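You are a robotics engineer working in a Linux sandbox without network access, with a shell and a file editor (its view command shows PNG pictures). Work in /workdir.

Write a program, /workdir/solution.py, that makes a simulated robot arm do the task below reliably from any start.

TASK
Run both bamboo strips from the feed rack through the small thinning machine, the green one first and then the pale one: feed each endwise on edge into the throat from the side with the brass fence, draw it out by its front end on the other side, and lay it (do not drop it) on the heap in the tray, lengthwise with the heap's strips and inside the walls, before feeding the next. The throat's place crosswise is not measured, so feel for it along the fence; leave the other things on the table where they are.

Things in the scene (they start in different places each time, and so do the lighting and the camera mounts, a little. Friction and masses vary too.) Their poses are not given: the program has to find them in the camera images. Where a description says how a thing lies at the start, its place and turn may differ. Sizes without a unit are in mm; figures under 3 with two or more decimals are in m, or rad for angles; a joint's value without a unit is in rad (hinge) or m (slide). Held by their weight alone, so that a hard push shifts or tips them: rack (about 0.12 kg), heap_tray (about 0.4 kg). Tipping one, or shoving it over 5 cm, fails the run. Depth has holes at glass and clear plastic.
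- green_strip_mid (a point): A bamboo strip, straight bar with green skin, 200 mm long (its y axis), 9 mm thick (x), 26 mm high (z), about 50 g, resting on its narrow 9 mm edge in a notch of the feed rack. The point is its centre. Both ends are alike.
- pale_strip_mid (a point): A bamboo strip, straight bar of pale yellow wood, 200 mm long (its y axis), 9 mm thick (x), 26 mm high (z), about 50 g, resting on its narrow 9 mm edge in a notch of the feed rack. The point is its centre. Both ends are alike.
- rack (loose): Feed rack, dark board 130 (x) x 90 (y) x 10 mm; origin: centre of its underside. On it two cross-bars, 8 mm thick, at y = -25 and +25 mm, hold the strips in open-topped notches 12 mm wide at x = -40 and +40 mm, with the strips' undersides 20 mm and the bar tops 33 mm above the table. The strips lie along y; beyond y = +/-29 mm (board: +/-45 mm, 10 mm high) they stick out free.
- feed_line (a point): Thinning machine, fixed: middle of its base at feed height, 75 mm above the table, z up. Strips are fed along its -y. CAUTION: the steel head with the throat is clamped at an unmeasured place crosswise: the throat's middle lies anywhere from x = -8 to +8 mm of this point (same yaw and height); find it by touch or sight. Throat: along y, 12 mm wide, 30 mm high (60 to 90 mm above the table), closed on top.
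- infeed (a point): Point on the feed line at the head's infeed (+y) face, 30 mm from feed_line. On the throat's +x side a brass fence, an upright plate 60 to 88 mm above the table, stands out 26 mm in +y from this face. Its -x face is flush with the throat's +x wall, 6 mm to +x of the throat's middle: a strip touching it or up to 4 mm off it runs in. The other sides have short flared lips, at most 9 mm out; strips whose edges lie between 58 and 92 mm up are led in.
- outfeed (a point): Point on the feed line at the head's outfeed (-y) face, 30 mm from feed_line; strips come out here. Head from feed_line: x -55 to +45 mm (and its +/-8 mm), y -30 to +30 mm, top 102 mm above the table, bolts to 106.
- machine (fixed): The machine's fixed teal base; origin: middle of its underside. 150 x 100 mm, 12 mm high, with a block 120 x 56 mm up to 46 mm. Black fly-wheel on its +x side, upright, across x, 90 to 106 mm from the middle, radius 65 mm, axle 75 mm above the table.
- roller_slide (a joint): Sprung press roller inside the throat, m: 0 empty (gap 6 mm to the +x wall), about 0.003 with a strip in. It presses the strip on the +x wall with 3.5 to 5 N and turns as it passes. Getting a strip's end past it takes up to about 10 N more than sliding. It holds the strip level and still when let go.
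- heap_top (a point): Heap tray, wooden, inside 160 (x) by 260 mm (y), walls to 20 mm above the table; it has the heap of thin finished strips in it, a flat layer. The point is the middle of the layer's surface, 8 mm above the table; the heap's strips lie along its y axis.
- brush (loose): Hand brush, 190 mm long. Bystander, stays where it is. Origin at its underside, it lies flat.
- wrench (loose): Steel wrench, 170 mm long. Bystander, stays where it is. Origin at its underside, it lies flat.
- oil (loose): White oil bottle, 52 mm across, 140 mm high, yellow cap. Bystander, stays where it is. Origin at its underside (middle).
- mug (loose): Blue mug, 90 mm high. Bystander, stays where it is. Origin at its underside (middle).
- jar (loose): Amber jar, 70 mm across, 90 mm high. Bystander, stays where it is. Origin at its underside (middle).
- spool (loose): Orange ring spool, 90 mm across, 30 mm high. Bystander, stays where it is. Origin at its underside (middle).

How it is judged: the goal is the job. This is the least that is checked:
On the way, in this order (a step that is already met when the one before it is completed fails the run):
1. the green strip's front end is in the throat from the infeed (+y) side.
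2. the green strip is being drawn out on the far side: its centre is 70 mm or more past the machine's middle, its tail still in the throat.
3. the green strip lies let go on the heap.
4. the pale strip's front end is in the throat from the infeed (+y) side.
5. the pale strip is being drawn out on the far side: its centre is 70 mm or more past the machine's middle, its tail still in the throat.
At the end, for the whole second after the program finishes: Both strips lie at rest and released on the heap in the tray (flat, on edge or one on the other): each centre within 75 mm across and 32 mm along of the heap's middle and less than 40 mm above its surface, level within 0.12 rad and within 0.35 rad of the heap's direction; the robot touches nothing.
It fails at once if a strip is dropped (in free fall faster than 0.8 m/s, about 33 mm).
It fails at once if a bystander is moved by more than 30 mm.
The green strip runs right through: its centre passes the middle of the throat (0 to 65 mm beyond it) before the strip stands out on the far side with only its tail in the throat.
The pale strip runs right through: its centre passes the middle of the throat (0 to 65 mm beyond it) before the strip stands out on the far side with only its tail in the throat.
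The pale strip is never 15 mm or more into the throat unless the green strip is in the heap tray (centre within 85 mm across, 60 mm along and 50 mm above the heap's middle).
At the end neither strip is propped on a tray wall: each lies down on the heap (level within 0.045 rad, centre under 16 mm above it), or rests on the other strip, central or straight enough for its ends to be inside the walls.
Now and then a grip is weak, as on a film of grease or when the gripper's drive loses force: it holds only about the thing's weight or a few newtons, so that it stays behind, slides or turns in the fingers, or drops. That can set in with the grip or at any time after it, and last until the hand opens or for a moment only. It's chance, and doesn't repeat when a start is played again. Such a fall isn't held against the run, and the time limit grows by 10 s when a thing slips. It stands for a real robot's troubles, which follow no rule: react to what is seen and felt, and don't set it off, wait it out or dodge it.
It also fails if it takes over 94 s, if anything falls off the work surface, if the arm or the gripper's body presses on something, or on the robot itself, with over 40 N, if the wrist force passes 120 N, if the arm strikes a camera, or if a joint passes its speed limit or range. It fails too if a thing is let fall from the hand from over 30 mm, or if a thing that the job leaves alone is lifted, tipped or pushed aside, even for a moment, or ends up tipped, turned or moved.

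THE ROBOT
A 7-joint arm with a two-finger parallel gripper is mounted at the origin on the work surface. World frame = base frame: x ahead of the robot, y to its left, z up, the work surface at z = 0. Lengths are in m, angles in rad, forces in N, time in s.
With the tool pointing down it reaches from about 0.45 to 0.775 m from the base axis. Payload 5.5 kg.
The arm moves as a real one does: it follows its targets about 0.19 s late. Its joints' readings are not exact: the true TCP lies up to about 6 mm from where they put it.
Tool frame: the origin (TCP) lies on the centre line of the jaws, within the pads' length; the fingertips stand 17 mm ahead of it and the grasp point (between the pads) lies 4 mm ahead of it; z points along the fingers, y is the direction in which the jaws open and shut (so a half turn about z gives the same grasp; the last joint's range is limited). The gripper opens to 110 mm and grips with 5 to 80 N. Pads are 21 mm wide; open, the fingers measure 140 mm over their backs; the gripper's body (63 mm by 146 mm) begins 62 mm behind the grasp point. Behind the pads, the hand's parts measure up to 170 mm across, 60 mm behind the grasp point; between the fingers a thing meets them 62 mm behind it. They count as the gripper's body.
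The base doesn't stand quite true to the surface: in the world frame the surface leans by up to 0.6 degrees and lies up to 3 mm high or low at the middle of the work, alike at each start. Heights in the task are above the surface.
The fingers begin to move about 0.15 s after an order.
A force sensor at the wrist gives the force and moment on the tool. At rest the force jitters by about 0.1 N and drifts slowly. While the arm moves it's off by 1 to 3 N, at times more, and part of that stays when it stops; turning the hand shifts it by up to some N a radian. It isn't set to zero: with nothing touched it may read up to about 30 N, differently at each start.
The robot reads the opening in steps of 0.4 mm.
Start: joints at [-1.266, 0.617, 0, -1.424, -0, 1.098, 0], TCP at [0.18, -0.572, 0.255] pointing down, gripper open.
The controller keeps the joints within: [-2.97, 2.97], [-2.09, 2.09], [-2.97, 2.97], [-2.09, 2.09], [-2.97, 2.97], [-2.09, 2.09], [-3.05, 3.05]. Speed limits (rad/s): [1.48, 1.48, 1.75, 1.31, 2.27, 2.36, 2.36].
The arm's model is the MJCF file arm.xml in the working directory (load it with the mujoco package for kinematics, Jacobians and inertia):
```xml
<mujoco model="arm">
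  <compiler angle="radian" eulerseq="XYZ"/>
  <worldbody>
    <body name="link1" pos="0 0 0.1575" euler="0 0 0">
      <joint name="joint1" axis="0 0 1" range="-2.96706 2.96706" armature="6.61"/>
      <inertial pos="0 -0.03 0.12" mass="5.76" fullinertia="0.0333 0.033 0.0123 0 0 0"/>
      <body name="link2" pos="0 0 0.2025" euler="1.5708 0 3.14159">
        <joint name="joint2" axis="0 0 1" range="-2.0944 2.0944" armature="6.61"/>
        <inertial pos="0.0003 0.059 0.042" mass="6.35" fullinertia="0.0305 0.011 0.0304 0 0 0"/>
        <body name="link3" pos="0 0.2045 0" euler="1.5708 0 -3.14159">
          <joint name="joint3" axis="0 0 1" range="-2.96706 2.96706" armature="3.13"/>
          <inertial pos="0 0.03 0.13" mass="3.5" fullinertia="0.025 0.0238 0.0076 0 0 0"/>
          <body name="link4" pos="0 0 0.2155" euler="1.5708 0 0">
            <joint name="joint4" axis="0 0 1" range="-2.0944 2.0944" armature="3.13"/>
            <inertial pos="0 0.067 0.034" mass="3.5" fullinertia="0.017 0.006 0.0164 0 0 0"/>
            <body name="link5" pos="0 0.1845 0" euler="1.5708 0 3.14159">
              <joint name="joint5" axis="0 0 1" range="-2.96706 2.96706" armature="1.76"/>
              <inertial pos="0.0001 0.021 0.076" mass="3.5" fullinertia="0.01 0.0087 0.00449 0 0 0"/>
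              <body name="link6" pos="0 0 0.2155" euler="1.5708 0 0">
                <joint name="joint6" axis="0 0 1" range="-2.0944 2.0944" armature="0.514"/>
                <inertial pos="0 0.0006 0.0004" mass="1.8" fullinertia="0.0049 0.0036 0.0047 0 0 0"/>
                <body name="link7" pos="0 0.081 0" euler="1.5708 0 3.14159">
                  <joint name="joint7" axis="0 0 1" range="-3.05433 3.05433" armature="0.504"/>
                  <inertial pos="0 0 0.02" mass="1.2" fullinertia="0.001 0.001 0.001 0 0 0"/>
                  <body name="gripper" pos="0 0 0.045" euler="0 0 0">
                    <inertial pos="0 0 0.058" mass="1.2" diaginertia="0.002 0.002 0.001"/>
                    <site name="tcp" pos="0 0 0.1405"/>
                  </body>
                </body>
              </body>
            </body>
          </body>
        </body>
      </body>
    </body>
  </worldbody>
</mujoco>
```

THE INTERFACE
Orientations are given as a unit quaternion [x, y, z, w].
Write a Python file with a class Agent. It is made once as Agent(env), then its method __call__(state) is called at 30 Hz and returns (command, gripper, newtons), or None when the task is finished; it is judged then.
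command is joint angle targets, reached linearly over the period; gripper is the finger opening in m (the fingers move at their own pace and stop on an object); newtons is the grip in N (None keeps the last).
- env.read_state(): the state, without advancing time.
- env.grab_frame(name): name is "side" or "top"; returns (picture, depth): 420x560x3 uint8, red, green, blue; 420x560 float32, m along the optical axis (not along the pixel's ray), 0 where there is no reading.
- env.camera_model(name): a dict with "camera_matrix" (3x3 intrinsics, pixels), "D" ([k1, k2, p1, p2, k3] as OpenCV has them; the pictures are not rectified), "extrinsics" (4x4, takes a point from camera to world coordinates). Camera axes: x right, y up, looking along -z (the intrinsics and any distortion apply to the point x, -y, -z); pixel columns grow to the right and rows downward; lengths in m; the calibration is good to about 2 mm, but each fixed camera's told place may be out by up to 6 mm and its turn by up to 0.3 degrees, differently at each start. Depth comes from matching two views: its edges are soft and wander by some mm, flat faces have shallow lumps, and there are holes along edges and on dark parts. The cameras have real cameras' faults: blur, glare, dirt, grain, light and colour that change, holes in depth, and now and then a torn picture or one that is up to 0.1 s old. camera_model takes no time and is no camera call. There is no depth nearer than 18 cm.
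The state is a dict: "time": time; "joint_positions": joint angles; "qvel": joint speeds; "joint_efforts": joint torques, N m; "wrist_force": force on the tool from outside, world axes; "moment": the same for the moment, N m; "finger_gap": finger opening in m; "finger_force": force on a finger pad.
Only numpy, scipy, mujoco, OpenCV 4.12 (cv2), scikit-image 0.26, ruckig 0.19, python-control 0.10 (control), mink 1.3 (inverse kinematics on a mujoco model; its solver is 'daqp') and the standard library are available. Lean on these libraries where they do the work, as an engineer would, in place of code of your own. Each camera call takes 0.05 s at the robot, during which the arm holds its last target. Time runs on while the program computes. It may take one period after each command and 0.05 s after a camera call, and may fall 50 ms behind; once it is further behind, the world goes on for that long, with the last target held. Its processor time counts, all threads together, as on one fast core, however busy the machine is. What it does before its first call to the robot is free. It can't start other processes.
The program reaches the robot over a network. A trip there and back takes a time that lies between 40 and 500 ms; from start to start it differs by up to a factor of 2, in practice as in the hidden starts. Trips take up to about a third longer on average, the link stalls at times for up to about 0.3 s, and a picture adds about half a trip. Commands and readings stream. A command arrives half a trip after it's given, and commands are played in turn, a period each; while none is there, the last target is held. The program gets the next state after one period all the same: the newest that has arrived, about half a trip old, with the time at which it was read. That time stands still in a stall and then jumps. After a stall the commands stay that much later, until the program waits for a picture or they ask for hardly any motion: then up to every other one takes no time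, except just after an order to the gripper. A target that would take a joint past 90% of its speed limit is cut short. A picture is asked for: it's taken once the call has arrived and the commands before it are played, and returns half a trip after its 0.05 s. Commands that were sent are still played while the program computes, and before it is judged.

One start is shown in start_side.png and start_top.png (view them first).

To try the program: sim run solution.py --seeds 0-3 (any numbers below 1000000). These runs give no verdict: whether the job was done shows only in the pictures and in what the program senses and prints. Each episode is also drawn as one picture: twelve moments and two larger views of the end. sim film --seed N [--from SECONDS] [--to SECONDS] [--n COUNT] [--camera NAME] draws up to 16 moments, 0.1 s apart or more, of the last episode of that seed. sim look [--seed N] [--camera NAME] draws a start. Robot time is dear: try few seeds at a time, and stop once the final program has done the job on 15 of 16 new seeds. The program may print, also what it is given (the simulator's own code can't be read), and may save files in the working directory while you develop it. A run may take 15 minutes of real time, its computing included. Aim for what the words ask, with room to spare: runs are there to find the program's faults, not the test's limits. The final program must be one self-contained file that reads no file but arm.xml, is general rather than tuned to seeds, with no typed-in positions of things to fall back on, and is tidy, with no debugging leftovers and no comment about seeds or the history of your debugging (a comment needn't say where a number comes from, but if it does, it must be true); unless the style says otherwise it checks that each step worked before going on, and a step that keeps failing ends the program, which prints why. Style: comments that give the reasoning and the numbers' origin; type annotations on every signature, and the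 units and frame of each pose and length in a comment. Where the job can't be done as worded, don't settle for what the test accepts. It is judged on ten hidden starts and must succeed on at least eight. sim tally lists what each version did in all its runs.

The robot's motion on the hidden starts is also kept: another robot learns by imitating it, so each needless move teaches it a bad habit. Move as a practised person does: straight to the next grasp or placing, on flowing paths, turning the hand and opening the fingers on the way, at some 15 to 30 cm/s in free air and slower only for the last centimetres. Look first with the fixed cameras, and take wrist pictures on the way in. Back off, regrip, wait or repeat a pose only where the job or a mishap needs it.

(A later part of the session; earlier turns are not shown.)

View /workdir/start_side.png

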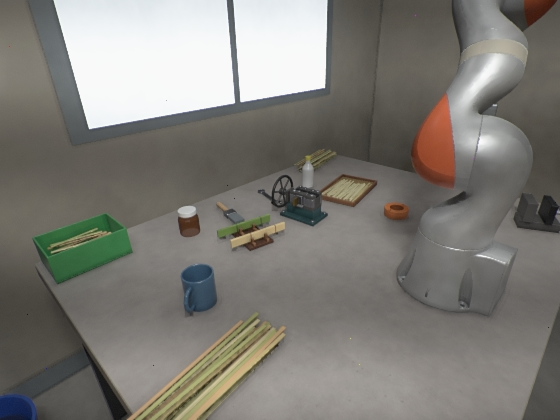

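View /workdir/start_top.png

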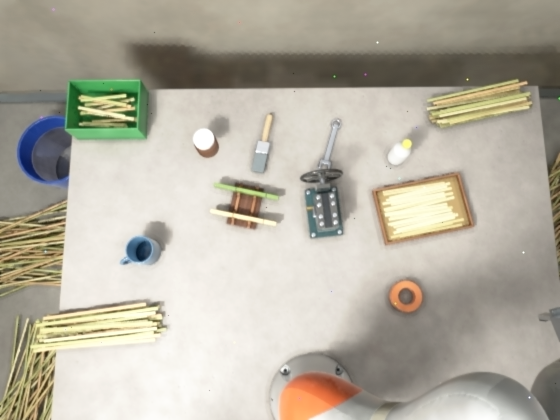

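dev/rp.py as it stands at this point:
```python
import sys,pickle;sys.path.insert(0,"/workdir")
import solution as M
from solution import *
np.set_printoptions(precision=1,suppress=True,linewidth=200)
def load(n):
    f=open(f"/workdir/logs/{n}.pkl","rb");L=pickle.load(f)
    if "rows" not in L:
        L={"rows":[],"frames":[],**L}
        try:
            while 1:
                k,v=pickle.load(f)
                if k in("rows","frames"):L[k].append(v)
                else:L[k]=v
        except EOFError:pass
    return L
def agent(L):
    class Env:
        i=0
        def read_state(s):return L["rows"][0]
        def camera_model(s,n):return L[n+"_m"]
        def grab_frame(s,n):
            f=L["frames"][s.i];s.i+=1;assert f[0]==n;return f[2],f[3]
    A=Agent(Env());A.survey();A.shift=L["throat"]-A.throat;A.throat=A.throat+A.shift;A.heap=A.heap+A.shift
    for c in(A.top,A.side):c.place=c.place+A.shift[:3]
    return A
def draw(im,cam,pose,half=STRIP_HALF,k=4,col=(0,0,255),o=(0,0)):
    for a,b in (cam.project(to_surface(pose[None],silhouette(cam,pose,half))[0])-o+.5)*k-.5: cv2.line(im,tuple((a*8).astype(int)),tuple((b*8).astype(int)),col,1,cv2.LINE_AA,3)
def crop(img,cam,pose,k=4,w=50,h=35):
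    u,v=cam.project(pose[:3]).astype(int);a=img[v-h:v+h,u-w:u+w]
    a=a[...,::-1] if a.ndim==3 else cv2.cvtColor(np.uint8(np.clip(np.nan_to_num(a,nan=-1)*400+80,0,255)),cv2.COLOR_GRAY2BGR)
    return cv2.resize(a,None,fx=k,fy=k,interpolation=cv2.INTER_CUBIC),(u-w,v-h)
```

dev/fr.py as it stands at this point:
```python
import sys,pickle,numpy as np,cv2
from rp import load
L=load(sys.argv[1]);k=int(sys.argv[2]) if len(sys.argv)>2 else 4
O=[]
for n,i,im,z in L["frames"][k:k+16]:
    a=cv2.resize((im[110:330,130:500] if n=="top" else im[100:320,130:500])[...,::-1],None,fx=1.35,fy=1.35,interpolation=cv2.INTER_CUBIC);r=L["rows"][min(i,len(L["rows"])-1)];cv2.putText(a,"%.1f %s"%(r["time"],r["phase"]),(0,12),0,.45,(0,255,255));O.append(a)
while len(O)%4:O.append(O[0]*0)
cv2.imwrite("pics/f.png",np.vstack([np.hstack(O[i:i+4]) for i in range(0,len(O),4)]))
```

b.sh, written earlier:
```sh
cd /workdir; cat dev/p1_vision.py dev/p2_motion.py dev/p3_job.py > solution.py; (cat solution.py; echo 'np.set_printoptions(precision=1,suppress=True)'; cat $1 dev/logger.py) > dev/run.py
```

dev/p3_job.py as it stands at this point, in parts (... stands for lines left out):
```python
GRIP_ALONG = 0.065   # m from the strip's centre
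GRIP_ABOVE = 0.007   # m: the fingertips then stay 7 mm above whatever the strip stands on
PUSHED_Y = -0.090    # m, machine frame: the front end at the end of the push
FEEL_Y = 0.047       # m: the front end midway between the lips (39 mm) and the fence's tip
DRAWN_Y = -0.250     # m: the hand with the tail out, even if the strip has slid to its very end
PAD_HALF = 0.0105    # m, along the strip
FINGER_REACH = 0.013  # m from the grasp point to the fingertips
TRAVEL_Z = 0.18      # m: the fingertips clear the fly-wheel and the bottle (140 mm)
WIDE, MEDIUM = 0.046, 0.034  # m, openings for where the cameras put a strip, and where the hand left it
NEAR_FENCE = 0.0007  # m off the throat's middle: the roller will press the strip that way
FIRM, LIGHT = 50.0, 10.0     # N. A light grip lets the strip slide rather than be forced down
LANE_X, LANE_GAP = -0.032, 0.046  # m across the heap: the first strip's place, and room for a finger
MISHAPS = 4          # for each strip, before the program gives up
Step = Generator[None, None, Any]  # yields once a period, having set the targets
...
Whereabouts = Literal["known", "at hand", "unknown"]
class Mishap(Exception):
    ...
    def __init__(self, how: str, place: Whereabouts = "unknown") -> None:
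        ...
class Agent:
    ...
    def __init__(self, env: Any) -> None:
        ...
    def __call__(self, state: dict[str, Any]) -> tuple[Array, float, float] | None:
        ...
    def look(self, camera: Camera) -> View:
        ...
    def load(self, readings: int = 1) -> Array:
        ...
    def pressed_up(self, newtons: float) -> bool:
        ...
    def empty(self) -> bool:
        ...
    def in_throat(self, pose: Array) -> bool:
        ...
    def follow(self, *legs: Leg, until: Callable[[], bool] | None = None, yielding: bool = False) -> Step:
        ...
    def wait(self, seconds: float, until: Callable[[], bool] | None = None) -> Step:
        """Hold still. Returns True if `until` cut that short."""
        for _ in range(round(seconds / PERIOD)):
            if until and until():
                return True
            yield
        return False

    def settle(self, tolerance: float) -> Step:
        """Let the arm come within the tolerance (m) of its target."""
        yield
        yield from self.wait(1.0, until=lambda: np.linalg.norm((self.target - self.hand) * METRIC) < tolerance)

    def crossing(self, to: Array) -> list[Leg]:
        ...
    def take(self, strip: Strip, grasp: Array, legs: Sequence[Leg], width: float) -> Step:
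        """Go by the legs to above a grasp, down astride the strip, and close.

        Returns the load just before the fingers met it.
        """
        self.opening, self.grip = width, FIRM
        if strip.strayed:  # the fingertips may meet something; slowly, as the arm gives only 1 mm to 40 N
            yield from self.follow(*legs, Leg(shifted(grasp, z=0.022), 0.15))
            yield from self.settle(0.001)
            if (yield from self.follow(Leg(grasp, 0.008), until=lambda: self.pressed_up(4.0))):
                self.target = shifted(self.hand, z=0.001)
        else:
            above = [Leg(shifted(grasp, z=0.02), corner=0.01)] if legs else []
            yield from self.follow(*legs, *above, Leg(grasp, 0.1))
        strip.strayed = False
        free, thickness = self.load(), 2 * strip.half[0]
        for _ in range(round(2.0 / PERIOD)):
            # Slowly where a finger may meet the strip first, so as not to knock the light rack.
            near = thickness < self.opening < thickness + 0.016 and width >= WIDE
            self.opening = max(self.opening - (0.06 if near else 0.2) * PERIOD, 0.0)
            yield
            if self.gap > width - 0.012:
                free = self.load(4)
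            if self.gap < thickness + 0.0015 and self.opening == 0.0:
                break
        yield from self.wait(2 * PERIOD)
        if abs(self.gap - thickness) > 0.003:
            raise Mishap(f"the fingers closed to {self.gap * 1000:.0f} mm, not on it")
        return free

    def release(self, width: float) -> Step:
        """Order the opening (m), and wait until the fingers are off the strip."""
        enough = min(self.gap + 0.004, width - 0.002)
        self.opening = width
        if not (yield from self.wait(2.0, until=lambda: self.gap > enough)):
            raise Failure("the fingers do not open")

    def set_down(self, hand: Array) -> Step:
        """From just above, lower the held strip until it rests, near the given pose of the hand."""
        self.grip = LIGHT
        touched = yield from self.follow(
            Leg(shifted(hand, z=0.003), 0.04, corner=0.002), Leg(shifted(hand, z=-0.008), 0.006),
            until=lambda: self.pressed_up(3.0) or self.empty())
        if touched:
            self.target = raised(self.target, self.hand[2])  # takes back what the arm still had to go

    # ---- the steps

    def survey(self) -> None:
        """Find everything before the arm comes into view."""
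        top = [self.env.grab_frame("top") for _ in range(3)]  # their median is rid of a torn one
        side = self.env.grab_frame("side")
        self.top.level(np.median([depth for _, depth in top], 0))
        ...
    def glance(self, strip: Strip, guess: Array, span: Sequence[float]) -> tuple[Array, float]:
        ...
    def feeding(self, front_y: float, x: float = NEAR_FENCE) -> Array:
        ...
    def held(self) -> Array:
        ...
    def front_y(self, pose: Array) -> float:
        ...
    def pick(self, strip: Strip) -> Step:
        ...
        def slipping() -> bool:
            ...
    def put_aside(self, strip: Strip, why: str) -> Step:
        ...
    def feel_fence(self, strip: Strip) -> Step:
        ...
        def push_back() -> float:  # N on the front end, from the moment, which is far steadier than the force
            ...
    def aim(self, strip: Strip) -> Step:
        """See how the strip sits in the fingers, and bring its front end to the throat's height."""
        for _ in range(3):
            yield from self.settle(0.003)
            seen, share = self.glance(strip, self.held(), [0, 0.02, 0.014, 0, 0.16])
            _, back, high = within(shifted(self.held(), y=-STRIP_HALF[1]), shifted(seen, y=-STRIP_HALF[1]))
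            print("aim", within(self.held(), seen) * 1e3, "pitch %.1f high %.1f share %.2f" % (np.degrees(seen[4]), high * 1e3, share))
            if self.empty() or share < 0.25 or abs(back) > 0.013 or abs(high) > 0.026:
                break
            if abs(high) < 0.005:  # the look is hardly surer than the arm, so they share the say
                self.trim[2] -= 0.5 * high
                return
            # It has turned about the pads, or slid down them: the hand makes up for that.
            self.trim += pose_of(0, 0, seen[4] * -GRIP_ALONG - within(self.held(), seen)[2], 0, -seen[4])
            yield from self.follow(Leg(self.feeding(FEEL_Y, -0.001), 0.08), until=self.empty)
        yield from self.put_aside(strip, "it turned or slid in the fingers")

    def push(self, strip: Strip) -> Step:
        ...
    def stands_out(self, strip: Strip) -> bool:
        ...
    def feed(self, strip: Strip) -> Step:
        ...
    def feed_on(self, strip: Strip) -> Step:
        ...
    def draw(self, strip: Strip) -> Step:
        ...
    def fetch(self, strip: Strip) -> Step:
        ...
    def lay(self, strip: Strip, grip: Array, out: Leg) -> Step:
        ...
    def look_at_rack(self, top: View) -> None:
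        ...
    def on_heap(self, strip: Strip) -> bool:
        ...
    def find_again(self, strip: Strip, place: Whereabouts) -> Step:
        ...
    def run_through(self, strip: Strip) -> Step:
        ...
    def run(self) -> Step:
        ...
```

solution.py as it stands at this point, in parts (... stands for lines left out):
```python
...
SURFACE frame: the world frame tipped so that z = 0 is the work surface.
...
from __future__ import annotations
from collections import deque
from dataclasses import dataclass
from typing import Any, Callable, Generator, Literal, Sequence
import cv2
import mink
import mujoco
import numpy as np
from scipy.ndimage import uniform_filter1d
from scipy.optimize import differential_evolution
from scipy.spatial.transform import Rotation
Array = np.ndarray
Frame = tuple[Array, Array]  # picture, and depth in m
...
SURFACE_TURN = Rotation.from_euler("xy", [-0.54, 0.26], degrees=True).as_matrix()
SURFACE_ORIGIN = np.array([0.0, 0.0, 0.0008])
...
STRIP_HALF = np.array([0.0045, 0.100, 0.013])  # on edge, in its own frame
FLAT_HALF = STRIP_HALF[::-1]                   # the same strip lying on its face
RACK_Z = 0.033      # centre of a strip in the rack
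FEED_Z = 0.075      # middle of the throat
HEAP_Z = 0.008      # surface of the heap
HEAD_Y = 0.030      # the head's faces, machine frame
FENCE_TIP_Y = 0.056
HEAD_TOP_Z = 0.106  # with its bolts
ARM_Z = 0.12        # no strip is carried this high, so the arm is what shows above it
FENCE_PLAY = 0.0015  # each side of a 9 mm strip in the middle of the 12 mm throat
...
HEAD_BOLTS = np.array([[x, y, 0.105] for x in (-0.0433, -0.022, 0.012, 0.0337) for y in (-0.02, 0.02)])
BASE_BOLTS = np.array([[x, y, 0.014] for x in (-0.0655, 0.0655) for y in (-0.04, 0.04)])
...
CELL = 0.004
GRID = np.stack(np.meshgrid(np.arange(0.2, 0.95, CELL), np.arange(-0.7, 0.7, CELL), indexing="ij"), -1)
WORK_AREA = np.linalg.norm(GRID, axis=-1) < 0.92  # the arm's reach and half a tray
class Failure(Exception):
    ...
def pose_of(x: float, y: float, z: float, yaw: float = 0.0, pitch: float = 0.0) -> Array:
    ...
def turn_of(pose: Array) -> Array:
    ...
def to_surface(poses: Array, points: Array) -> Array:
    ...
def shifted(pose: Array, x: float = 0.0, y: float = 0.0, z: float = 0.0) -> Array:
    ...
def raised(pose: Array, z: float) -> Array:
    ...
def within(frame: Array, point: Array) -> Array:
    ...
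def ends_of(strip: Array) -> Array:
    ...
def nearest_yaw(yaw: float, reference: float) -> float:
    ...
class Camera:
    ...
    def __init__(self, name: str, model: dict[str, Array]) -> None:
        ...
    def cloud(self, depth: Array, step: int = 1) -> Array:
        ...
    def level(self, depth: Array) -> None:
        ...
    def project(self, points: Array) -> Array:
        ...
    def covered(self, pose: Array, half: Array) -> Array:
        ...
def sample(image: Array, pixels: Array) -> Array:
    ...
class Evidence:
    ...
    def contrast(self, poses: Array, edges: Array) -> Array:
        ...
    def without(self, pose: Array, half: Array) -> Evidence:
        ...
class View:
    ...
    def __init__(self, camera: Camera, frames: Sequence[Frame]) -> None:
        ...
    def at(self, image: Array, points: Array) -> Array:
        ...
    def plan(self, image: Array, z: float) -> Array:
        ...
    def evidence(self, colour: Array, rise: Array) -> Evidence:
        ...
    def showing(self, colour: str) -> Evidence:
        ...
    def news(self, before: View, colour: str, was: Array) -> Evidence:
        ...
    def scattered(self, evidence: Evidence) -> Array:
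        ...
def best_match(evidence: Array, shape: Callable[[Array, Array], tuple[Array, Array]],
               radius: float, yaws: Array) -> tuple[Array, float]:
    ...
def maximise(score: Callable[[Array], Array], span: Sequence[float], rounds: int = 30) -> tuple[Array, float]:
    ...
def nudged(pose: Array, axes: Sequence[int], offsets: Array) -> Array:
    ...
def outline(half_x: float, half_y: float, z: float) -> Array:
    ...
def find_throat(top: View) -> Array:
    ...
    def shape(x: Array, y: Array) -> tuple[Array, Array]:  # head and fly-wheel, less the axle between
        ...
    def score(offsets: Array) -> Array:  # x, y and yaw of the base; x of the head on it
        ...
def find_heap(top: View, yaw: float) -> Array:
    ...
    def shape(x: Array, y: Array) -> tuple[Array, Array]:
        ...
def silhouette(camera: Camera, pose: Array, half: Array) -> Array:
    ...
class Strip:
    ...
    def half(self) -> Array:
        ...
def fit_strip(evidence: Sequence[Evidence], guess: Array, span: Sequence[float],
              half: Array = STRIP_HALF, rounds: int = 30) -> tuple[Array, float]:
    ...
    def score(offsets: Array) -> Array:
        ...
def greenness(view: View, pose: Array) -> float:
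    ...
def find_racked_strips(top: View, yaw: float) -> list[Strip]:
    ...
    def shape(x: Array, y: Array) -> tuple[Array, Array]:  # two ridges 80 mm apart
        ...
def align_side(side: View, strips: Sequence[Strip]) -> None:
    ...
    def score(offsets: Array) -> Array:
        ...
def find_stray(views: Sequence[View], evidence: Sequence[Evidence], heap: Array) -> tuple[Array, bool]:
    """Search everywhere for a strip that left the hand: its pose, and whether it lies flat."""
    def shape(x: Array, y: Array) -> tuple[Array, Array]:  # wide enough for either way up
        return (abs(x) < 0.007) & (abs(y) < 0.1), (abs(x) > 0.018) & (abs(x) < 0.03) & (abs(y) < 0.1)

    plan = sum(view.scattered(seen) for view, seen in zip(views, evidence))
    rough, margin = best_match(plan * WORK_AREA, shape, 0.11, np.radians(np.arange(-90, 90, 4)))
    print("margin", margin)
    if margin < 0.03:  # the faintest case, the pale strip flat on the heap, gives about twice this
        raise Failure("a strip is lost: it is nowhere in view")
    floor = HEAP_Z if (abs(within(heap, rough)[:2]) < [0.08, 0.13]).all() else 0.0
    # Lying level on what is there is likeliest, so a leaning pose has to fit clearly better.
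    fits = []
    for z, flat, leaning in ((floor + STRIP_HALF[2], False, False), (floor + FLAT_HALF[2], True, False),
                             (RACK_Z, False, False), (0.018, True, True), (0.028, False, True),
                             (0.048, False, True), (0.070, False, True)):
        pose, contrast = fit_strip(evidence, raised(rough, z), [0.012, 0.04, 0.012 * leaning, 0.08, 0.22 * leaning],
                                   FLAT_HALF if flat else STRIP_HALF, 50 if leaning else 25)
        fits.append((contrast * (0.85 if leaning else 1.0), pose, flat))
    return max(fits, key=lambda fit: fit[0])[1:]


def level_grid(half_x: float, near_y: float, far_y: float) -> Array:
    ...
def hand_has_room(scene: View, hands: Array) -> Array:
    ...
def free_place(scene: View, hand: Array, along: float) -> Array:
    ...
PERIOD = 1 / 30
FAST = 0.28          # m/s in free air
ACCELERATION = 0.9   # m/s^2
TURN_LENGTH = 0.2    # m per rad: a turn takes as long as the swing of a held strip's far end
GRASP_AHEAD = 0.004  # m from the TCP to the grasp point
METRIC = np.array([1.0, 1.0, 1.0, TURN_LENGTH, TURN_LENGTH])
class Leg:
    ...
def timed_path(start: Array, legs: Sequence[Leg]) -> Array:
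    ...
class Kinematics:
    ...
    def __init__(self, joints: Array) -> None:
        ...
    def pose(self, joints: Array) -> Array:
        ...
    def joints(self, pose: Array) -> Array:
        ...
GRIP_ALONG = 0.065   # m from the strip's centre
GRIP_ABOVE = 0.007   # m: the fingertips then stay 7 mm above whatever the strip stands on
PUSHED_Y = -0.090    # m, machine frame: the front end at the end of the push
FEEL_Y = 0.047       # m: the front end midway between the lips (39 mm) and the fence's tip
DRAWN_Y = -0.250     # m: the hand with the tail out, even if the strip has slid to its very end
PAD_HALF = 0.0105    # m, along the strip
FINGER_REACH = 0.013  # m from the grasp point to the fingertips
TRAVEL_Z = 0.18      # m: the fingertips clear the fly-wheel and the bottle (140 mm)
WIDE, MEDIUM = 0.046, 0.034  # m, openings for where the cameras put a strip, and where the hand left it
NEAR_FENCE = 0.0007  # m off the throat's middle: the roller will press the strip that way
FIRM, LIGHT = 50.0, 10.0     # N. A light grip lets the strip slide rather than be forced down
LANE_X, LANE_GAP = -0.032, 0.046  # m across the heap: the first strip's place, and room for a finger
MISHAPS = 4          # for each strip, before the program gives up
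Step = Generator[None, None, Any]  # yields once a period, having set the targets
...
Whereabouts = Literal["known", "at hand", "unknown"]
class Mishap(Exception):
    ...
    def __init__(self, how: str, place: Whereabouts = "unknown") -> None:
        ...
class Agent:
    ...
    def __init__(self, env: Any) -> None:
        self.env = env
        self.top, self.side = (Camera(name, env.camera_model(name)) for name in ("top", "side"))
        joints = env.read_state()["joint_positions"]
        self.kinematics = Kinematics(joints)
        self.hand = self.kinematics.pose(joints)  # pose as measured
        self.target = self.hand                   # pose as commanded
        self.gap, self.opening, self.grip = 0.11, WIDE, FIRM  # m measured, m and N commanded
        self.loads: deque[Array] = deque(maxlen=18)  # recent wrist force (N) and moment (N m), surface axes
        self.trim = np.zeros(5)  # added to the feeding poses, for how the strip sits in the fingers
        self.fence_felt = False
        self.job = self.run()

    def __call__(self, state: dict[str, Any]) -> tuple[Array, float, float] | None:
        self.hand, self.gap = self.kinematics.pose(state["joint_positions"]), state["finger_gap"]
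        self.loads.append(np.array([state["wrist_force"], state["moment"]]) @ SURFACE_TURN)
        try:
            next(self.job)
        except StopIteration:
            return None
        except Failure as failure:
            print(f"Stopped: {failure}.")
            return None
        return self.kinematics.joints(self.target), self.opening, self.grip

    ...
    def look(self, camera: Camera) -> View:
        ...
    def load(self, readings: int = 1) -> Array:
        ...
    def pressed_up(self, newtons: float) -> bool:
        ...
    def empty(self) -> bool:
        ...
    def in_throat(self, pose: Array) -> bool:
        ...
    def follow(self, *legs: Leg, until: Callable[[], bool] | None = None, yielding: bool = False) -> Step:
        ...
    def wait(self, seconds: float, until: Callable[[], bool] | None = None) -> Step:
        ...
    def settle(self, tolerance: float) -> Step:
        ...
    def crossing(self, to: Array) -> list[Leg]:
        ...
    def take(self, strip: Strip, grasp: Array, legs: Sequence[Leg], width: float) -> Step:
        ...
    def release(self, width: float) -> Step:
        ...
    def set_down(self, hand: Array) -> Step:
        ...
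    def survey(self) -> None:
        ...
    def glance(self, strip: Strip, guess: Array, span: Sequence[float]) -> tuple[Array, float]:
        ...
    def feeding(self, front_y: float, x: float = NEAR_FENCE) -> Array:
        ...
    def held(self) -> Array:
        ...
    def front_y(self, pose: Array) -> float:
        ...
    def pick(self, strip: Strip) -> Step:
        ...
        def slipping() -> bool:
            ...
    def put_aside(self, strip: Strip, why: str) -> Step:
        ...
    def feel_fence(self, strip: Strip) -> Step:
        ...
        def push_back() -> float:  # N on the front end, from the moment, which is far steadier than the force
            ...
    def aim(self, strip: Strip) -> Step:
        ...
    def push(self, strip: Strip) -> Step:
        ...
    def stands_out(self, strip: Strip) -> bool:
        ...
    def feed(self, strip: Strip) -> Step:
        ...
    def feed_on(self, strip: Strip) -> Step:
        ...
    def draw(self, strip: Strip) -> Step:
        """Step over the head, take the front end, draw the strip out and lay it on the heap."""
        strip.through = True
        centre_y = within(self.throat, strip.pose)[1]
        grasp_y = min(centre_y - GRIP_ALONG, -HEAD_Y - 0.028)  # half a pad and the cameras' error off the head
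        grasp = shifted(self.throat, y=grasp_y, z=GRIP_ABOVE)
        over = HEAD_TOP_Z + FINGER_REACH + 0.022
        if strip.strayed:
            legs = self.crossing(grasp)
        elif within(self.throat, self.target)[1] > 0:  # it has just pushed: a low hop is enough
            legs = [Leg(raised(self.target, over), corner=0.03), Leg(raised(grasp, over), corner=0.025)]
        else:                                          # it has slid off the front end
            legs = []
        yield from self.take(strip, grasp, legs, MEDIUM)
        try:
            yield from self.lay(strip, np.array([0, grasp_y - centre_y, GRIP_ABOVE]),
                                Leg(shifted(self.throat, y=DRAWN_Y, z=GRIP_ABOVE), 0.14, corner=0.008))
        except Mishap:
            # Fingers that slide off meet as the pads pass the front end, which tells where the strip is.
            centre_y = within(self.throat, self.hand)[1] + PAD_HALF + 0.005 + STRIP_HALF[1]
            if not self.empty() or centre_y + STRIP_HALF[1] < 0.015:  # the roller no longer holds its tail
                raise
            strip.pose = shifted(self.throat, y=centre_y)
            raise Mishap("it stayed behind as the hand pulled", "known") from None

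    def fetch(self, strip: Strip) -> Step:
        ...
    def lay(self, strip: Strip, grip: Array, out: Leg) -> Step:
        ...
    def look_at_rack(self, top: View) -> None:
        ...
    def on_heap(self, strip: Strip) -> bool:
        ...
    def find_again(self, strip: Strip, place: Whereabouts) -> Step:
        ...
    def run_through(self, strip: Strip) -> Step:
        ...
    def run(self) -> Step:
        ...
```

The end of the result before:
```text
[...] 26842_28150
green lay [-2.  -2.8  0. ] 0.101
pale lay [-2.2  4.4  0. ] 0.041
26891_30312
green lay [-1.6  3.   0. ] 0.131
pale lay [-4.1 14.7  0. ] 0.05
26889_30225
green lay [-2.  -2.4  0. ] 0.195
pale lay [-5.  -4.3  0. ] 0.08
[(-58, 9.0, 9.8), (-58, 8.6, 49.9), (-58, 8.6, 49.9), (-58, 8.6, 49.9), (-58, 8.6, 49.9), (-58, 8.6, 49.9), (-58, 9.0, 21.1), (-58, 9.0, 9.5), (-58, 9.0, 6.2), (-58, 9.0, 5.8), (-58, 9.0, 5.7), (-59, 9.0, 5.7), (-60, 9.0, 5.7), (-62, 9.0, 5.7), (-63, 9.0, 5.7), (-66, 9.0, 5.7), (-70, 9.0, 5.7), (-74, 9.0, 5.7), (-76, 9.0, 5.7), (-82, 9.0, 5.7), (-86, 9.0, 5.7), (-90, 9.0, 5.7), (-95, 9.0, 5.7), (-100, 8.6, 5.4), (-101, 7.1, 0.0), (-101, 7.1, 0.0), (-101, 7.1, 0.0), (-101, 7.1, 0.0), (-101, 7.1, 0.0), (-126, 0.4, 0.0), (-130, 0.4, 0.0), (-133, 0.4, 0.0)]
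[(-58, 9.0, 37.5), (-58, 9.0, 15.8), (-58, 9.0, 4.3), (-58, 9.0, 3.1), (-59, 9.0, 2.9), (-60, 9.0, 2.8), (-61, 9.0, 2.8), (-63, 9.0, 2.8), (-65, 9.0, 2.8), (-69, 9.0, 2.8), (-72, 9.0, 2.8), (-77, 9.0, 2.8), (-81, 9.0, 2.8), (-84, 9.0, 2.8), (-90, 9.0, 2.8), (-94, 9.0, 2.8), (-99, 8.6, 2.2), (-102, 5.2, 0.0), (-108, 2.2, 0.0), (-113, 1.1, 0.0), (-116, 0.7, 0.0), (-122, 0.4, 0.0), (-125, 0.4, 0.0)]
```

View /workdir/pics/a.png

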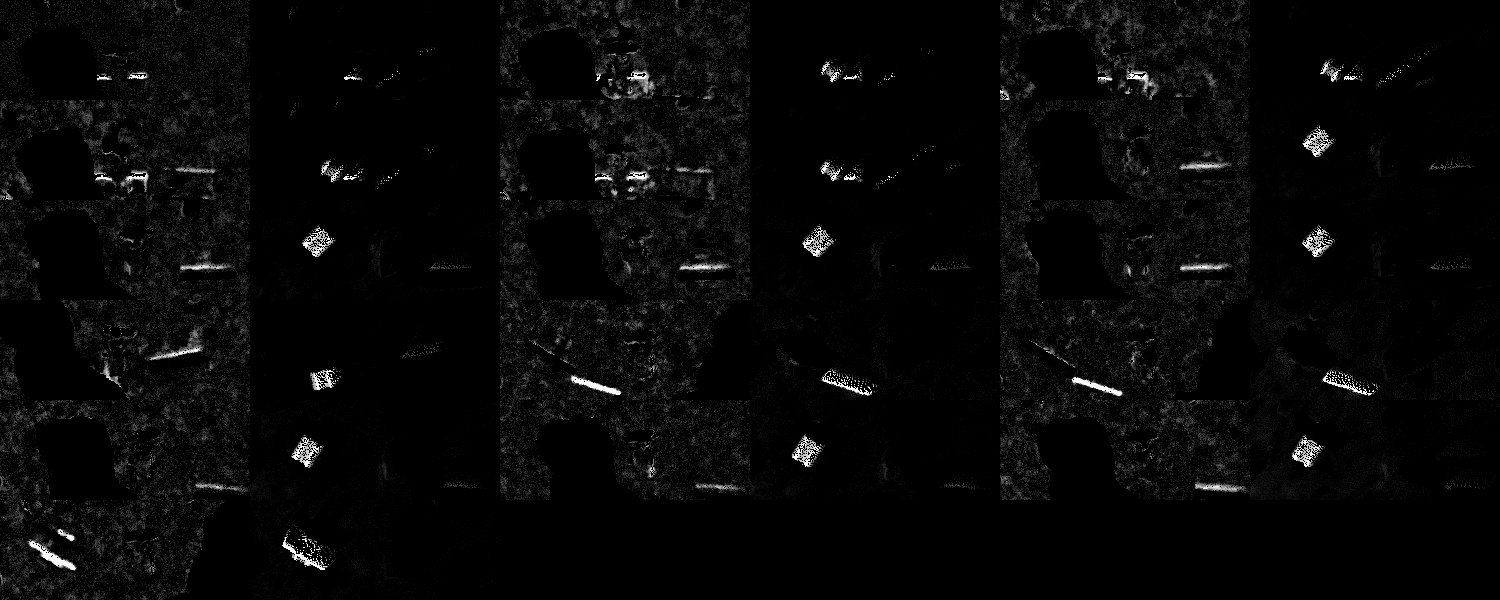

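```bash
cd /workdir; python - <<'E'
s=open("dev/p1_vision.py").read()
s=s.replace("margin < 0.03:","margin < 0.05:");open("dev/p1_vision.py","w").write(s)
s=open("dev/p3_job.py").read()
s=s.replace('''            # Fingers that slide off meet as the pads pass the front end, which tells where the strip is.
            centre_y = within(self.throat, self.hand)[1] + PAD_HALF + 0.005 + STRIP_HALF[1]''','''            # Fingers that slide off close as the pads' edge passes the front end: that is where it is.
            centre_y = within(self.throat, self.last_held)[1] + PAD_HALF + STRIP_HALF[1]''')
s=s.replace('''        self.loads.append(np''','''        if self.gap > 2 * STRIP_HALF[0] - 0.001:
            self.last_held = self.hand
        self.loads.append(np''')
s=s.replace('''        self.target = self.hand                   # pose as commanded
''','''        self.target = self.hand                   # pose as commanded
        self.last_held = self.hand                # last measured pose before the fingers met
''')
open("dev/p3_job.py","w").write(s)
E
cat > dev/inject.py <<'E'

_Plain=Agent
class Agent(_Plain):
    """plan: list of (colour, phase substring, delay s, duration s)"""
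    def __init__(s,env):
        super().__init__(env);s._plan=[list(p) for p in PLAN];s._on=None;s._since=None;s._gap=0
    def __call__(s,st):
        r=super().__call__(st)
        if r is None: return r
        g=s.job;n=[]
        while g is not None and hasattr(g,"gi_code"): n.append(g.gi_code.co_name);g=g.gi_yieldfrom
        ph="/".join(n);col="pale" if s.strips[0].laid else "green";t=st["time"]
        if s._on is None and s._plan and s._plan[0][0]==col and (s._plan[0][1] in ph or s._since is not None):
            s._since=s._since or t
            if t-s._since>=s._plan[0][2]: p=s._plan.pop(0);s._on=t+p[3];s._since=None;s._o=p[4];print("  [inject",p,"at %.1f]"%t)
        if s._on is not None:
            if t>s._on or s.opening>0.012: s._on=None;print("  [inject ends %.1f]"%t)
            else:
                # a gap order just under the thickness; closes fully once the strip is gone
                if st["finger_force"]==0: s._gap+=1
                return r[0],(s._o if s._gap<6 else 0.0),5.0
        s._gap=0
        return r
E
cat > dev/inj.sh <<'E'
# usage: inj.sh name seed plan
cd /workdir; (cat solution.py; echo 'np.set_printoptions(precision=1,suppress=True)'; echo "PLAN=$3"; cat dev/inject.py dev/logger.py) > dev/run_$1.py; sim run dev/run_$1.py --seeds $2 | grep -v "printed"
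E
sh dev/b.sh; sh dev/inj.sh a 4 '[("green","pick/follow",1.0,99,.0085),("pale","push/follow",0.3,99,.0085)]'; python - <<'E'
import sys,glob,os;sys.path.insert(0,"dev")
from rp import *
L=load(os.path.basename(max(glob.glob("logs/*"),key=os.path.getmtime))[:-4]);print([round(r["finger_force"],1) for r in L["rows"] if 6.5<r["time"]<10][::3])
E
```

```text
seed 4: ran (44.13 s, 0.59 s of it while the program computed)
  peaks (forces smoothed over 0.04 s; joint_speed as a share of its limit): {'wrist_N': 35.76, 'joint_speed': 0.54}
    LOG 27186_5686
    lift [36.1 32.3 38.9 40. ]
      [inject ['green', 'pick/follow', 1.0, 99, 0.0085] at 7.6]
      [force dip 5.0 N at 7.8 in feed/pick/follow]
    fence [-0.5 -0.1 -0. ]
    aim [-0.   1.7  3.6] pitch 0.4 high 3.0 share 0.69
    pushed [-0.   2.5  0.2] 0.36093605656887373
      [inject ends 12.8]
    laid [-4.  -3.2  0. ] 0.09500692468904542
    rack [4.4 4.6 0. ] [-2.2]
    lift [42.7 35.2 31.  37.6]
      [force dip 28.1 N at 23.5 in feed/pick/follow]
    aim [  0.    2.  -13.1] pitch 9.2 high -29.0 share 0.97
    The pale strip: it turned or slid in the fingers.
    at hand [ 5.5 -1.7  0. ] 0.0 0.992624115859928
    lift [46.  39.9 45.2 49.7]
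    aim [0.  2.3 3.8] pitch -1.8 high 7.0 share 0.85
    aim [ 0.   1.5 -0.3] pitch 0.4 high -0.9 share 0.79
      [inject ['pale', 'push/follow', 0.3, 99, 0.0085] at 31.4]
      [force dip 5.0 N at 31.4 in feed/push/follow]
    pushed [0.  1.  3.2] 0.48217799936648853
      [inject ends 33.7]
    Stopped: the fingers do not open.
seed 4 drawn, picture: /workdir/pics/film_31_4.png
1 run
[49.8, 49.8, 49.8, 49.8, 49.8, 49.8, 49.8, 49.8, 49.8, 49.8, 49.8, 49.8, 49.8, 5.0, 5.0, 5.0, 5.0, 5.0, 5.0, 5.0, 5.0, 5.0, 5.0, 5.0, 5.0, 5.0, 5.0, 5.0, 5.0, 5.0, 5.0, 5.0, 5.0, 5.0, 5.0]
```

```bash
cd /workdir; python dev/plot.py 27186_5686 22 44; python dev/fr.py 27186_5686 7
```

View /workdir/pics/a.png

View /workdir/pics/f.png

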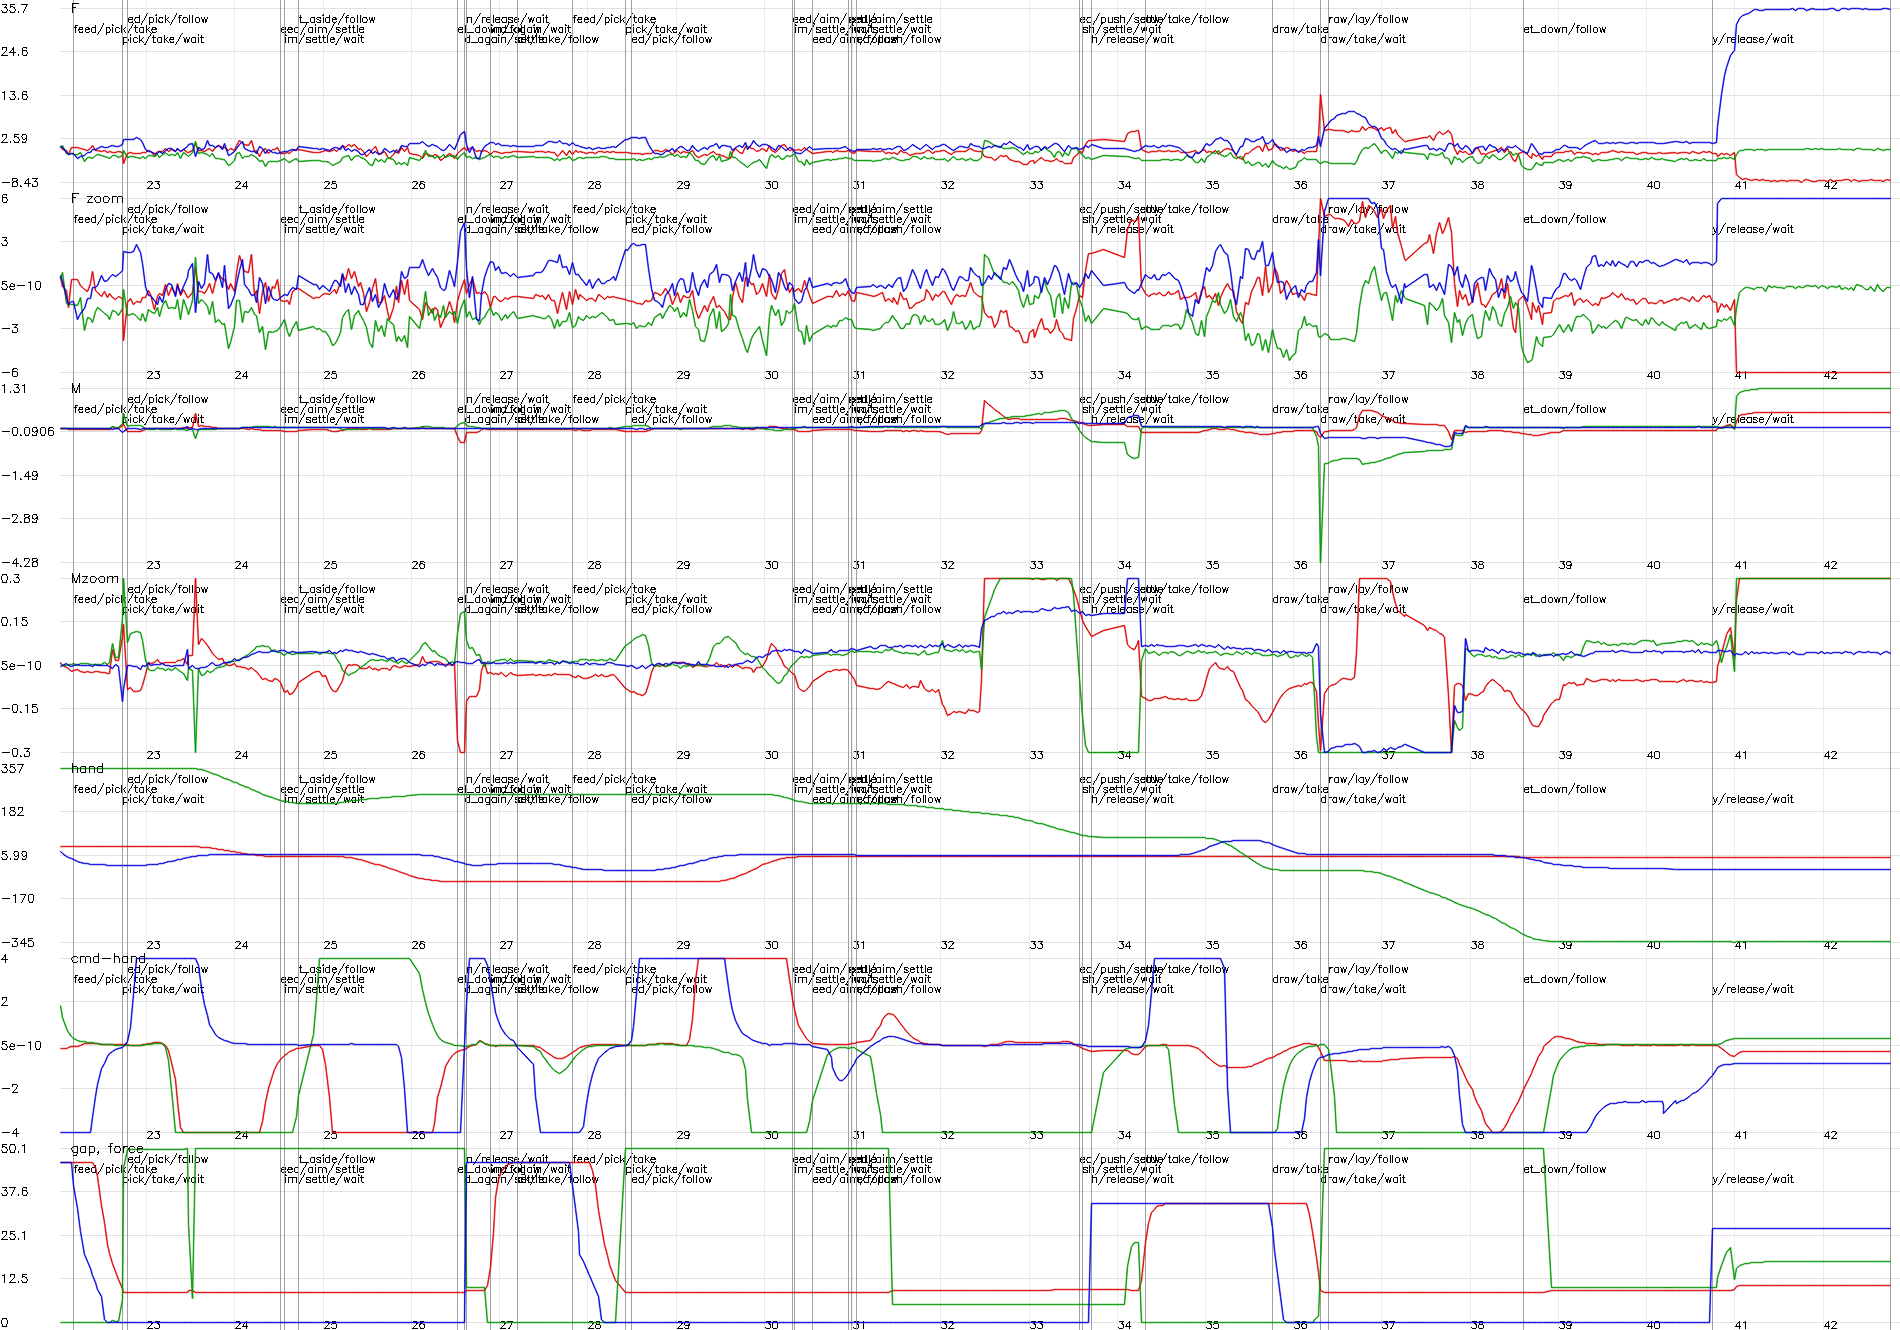

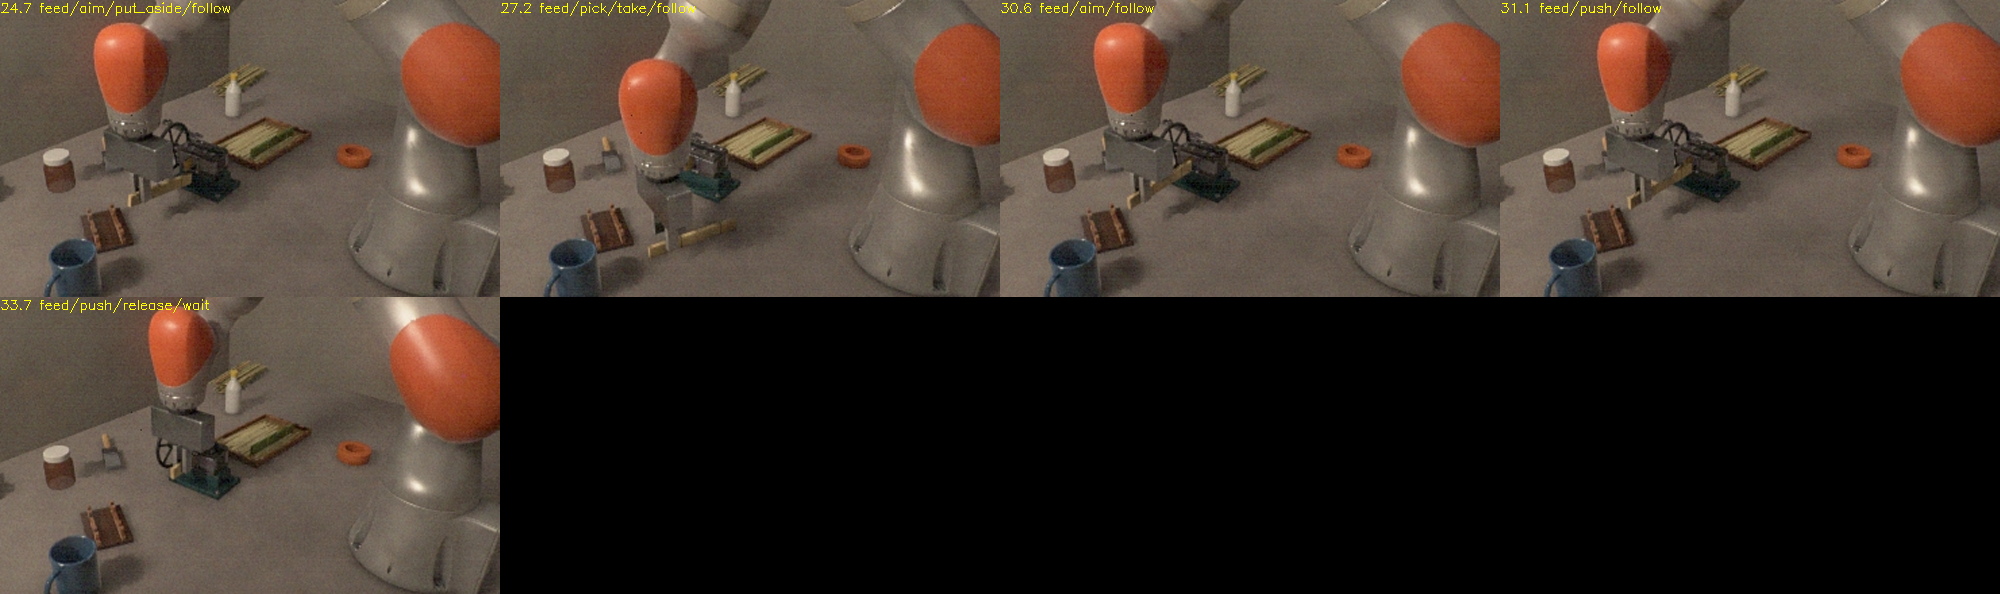

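```bash
cd /workdir; python - <<'E'
s=open("dev/p3_job.py").read()
a=s.index("        self.grip = LIGHT\n");b=s.index("    # ---- the steps")
s=s[:a]+'''        def rests() -> bool:  # higher up it is only the low end of a tilted strip, which will turn level
            return self.pressed_up(3.0 if self.hand[2] < hand[2] + 0.005 else 9.0) or self.empty()

        self.grip = LIGHT
        legs = Leg(shifted(hand, z=0.003), 0.04, corner=0.002), Leg(shifted(hand, z=-0.006), 0.006)
        if (yield from self.probe(*legs, until=rests)):
            self.target = raised(self.target, self.hand[2])  # takes back what the arm still had to go

'''+s[b:]
s=s.replace('''    def settle(self''','''    def probe(self, *legs: Leg, until: Callable[[], bool]) -> Step:
        """Follow the legs, and keep watch until the lagging arm has too. Returns True if `until` came about."""
        return (yield from self.follow(*legs, until=until)) or (yield from self.wait(0.3, until))

    def settle(self''')
s=s.replace("if (yield from self.follow(Leg(grasp, 0.008), until","if (yield from self.probe(Leg(grasp, 0.008), until")
s=s.replace('''        self.opening = width
        if not''','''        self.opening, self.grip = width, FIRM  # the drive needs force too, if the fingertips rub
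        if not''')
s=s.replace("self.opening, self.grip = width, FIRM\n        if strip.strayed","self.opening = width\n        if strip.strayed")
s=s.replace('''            if abs(high) < 0.005:  # the look is hardly surer than the arm, so they share the say
                self.trim[2] -= 0.5 * high
''','''            # Within this it has not slipped, for weight only turns it down. The lips take up 4 mm,
            # and the look is hardly surer than the arm, so the two share the say.
            if -0.005 < high < 0.009:
                self.trim[2] -= 0.5 * min(high, 0.004)
''')
open("dev/p3_job.py","w").write(s)
s=open("dev/inject.py").read()
s=s.replace('''                if st["finger_force"]==0: s._gap+=1
                return r[0],(s._o if s._gap<6 else 0.0),5.0''','''                return r[0],s._o,5.0''')
open("dev/inject.py","w").write(s)
E
sh dev/b.sh; sh dev/inj.sh a 5 '[("green","pick/follow",1.0,0.5,.0089),("green","push/follow",0.6,99,.0090),("pale","lay/follow",1.3,99,.0089)]'; python - <<'E'
import sys,glob,os;sys.path.insert(0,"dev")
from rp import *
L=load(os.path.basename(max(glob.glob("logs/*"),key=os.path.getmtime))[:-4]);print([(round(r["time"],1),round(r["finger_force"],1)) for r in L["rows"] if 0<r["finger_force"]<9.5][::4])
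E
```

```text
seed 5: ran (60.25 s, 1.02 s of it while the program computed)
  peaks (forces smoothed over 0.04 s; joint_speed as a share of its limit): {'wrist_N': 34.56, 'joint_speed': 0.53}
    LOG 27302_6936
    lift [41.2 51.1 39.6 40.4]
      [inject ['green', 'pick/follow', 1.0, 0.5, 0.0089] at 7.6]
      [force dip 5.0 N at 7.8 in feed/pick/follow]
      [inject ends 8.2]
      [force dip 28.1 N at 8.8 in feed/pick/follow]
    fence [-2.2  0.1 -0. ]
    aim [-0.   4.6 -5.2] pitch 6.5 high -16.6 share 0.58
    aim [-0.   1.8 -1.4] pitch -0.7 high -0.2 share 0.61
      [inject ['green', 'push/follow', 0.6, 99, 0.009] at 12.0]
      [force dip 4.9 N at 12.1 in feed/push/follow]
    pushed [ 0.  61.6  3.7] 0.007669710686447652
    The green strip: it did not run into the throat.
      [inject ends 19.0]
    at hand [ 8.  29.8  0. ] 0.0 0.005476618992572351
    margin 0.3570152223110199
    stray [  1.  141.  -55.2] [-3.8 -2.8] False
    lift [47.1 36.7 41.8 33.2]
    fence [ 0.1 -0.   0. ]
    aim [-0.   5.2  1.9] pitch -0.6 high 2.9 share 0.59
    pushed [ 0.   5.7 -0.5] 0.3153165155823878
    laid [ -5.  -11.7   0. ] 0.09025402892370665
    rack [ 2.1 -3.3  0. ] [-2.]
    lift [21.2 15.9 22.9 22.8]
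    aim [-0.   1.6  0.4] pitch -0.9 high 2.1 share 1.17
    pushed [-0.   6.8  0.1] 0.6852047765461237
      [inject ['pale', 'lay/follow', 1.3, 99, 0.0089] at 55.2]
      [force dip 5.0 N at 55.5 in draw/lay/follow]
      [inject ends 57.2]
    laid [-6.5 -5.5  0. ] 0.06741238917954342
    Both strips lie on the heap.
seed 5 drawn, picture: /workdir/pics/film_32_5.png
1 run
[(6.5, 0.0), (7.8, 5.0), (7.9, 5.0), (8.1, 3.6), (8.1, 3.6), (8.3, 3.6), (8.4, 3.6), (12.1, 4.9), (12.3, 5.0), (19.0, 0.0), (19.1, 1.1), (19.2, 1.6), (19.4, 1.2), (19.5, 1.2), (19.8, 1.2), (19.9, 0.2), (37.7, 1.2), (46.6, 0.0), (55.5, 5.0), (55.7, 5.0), (55.8, 3.5), (56.0, 3.5), (56.1, 3.5), (56.2, 3.5), (56.3, 3.5), (56.5, 3.5), (56.6, 3.5), (56.7, 3.5), (56.9, 3.5), (57.0, 3.5), (57.1, 3.5), (57.3, 3.5), (57.4, 3.6), (57.5, 3.6), (57.7, 3.6)]
```

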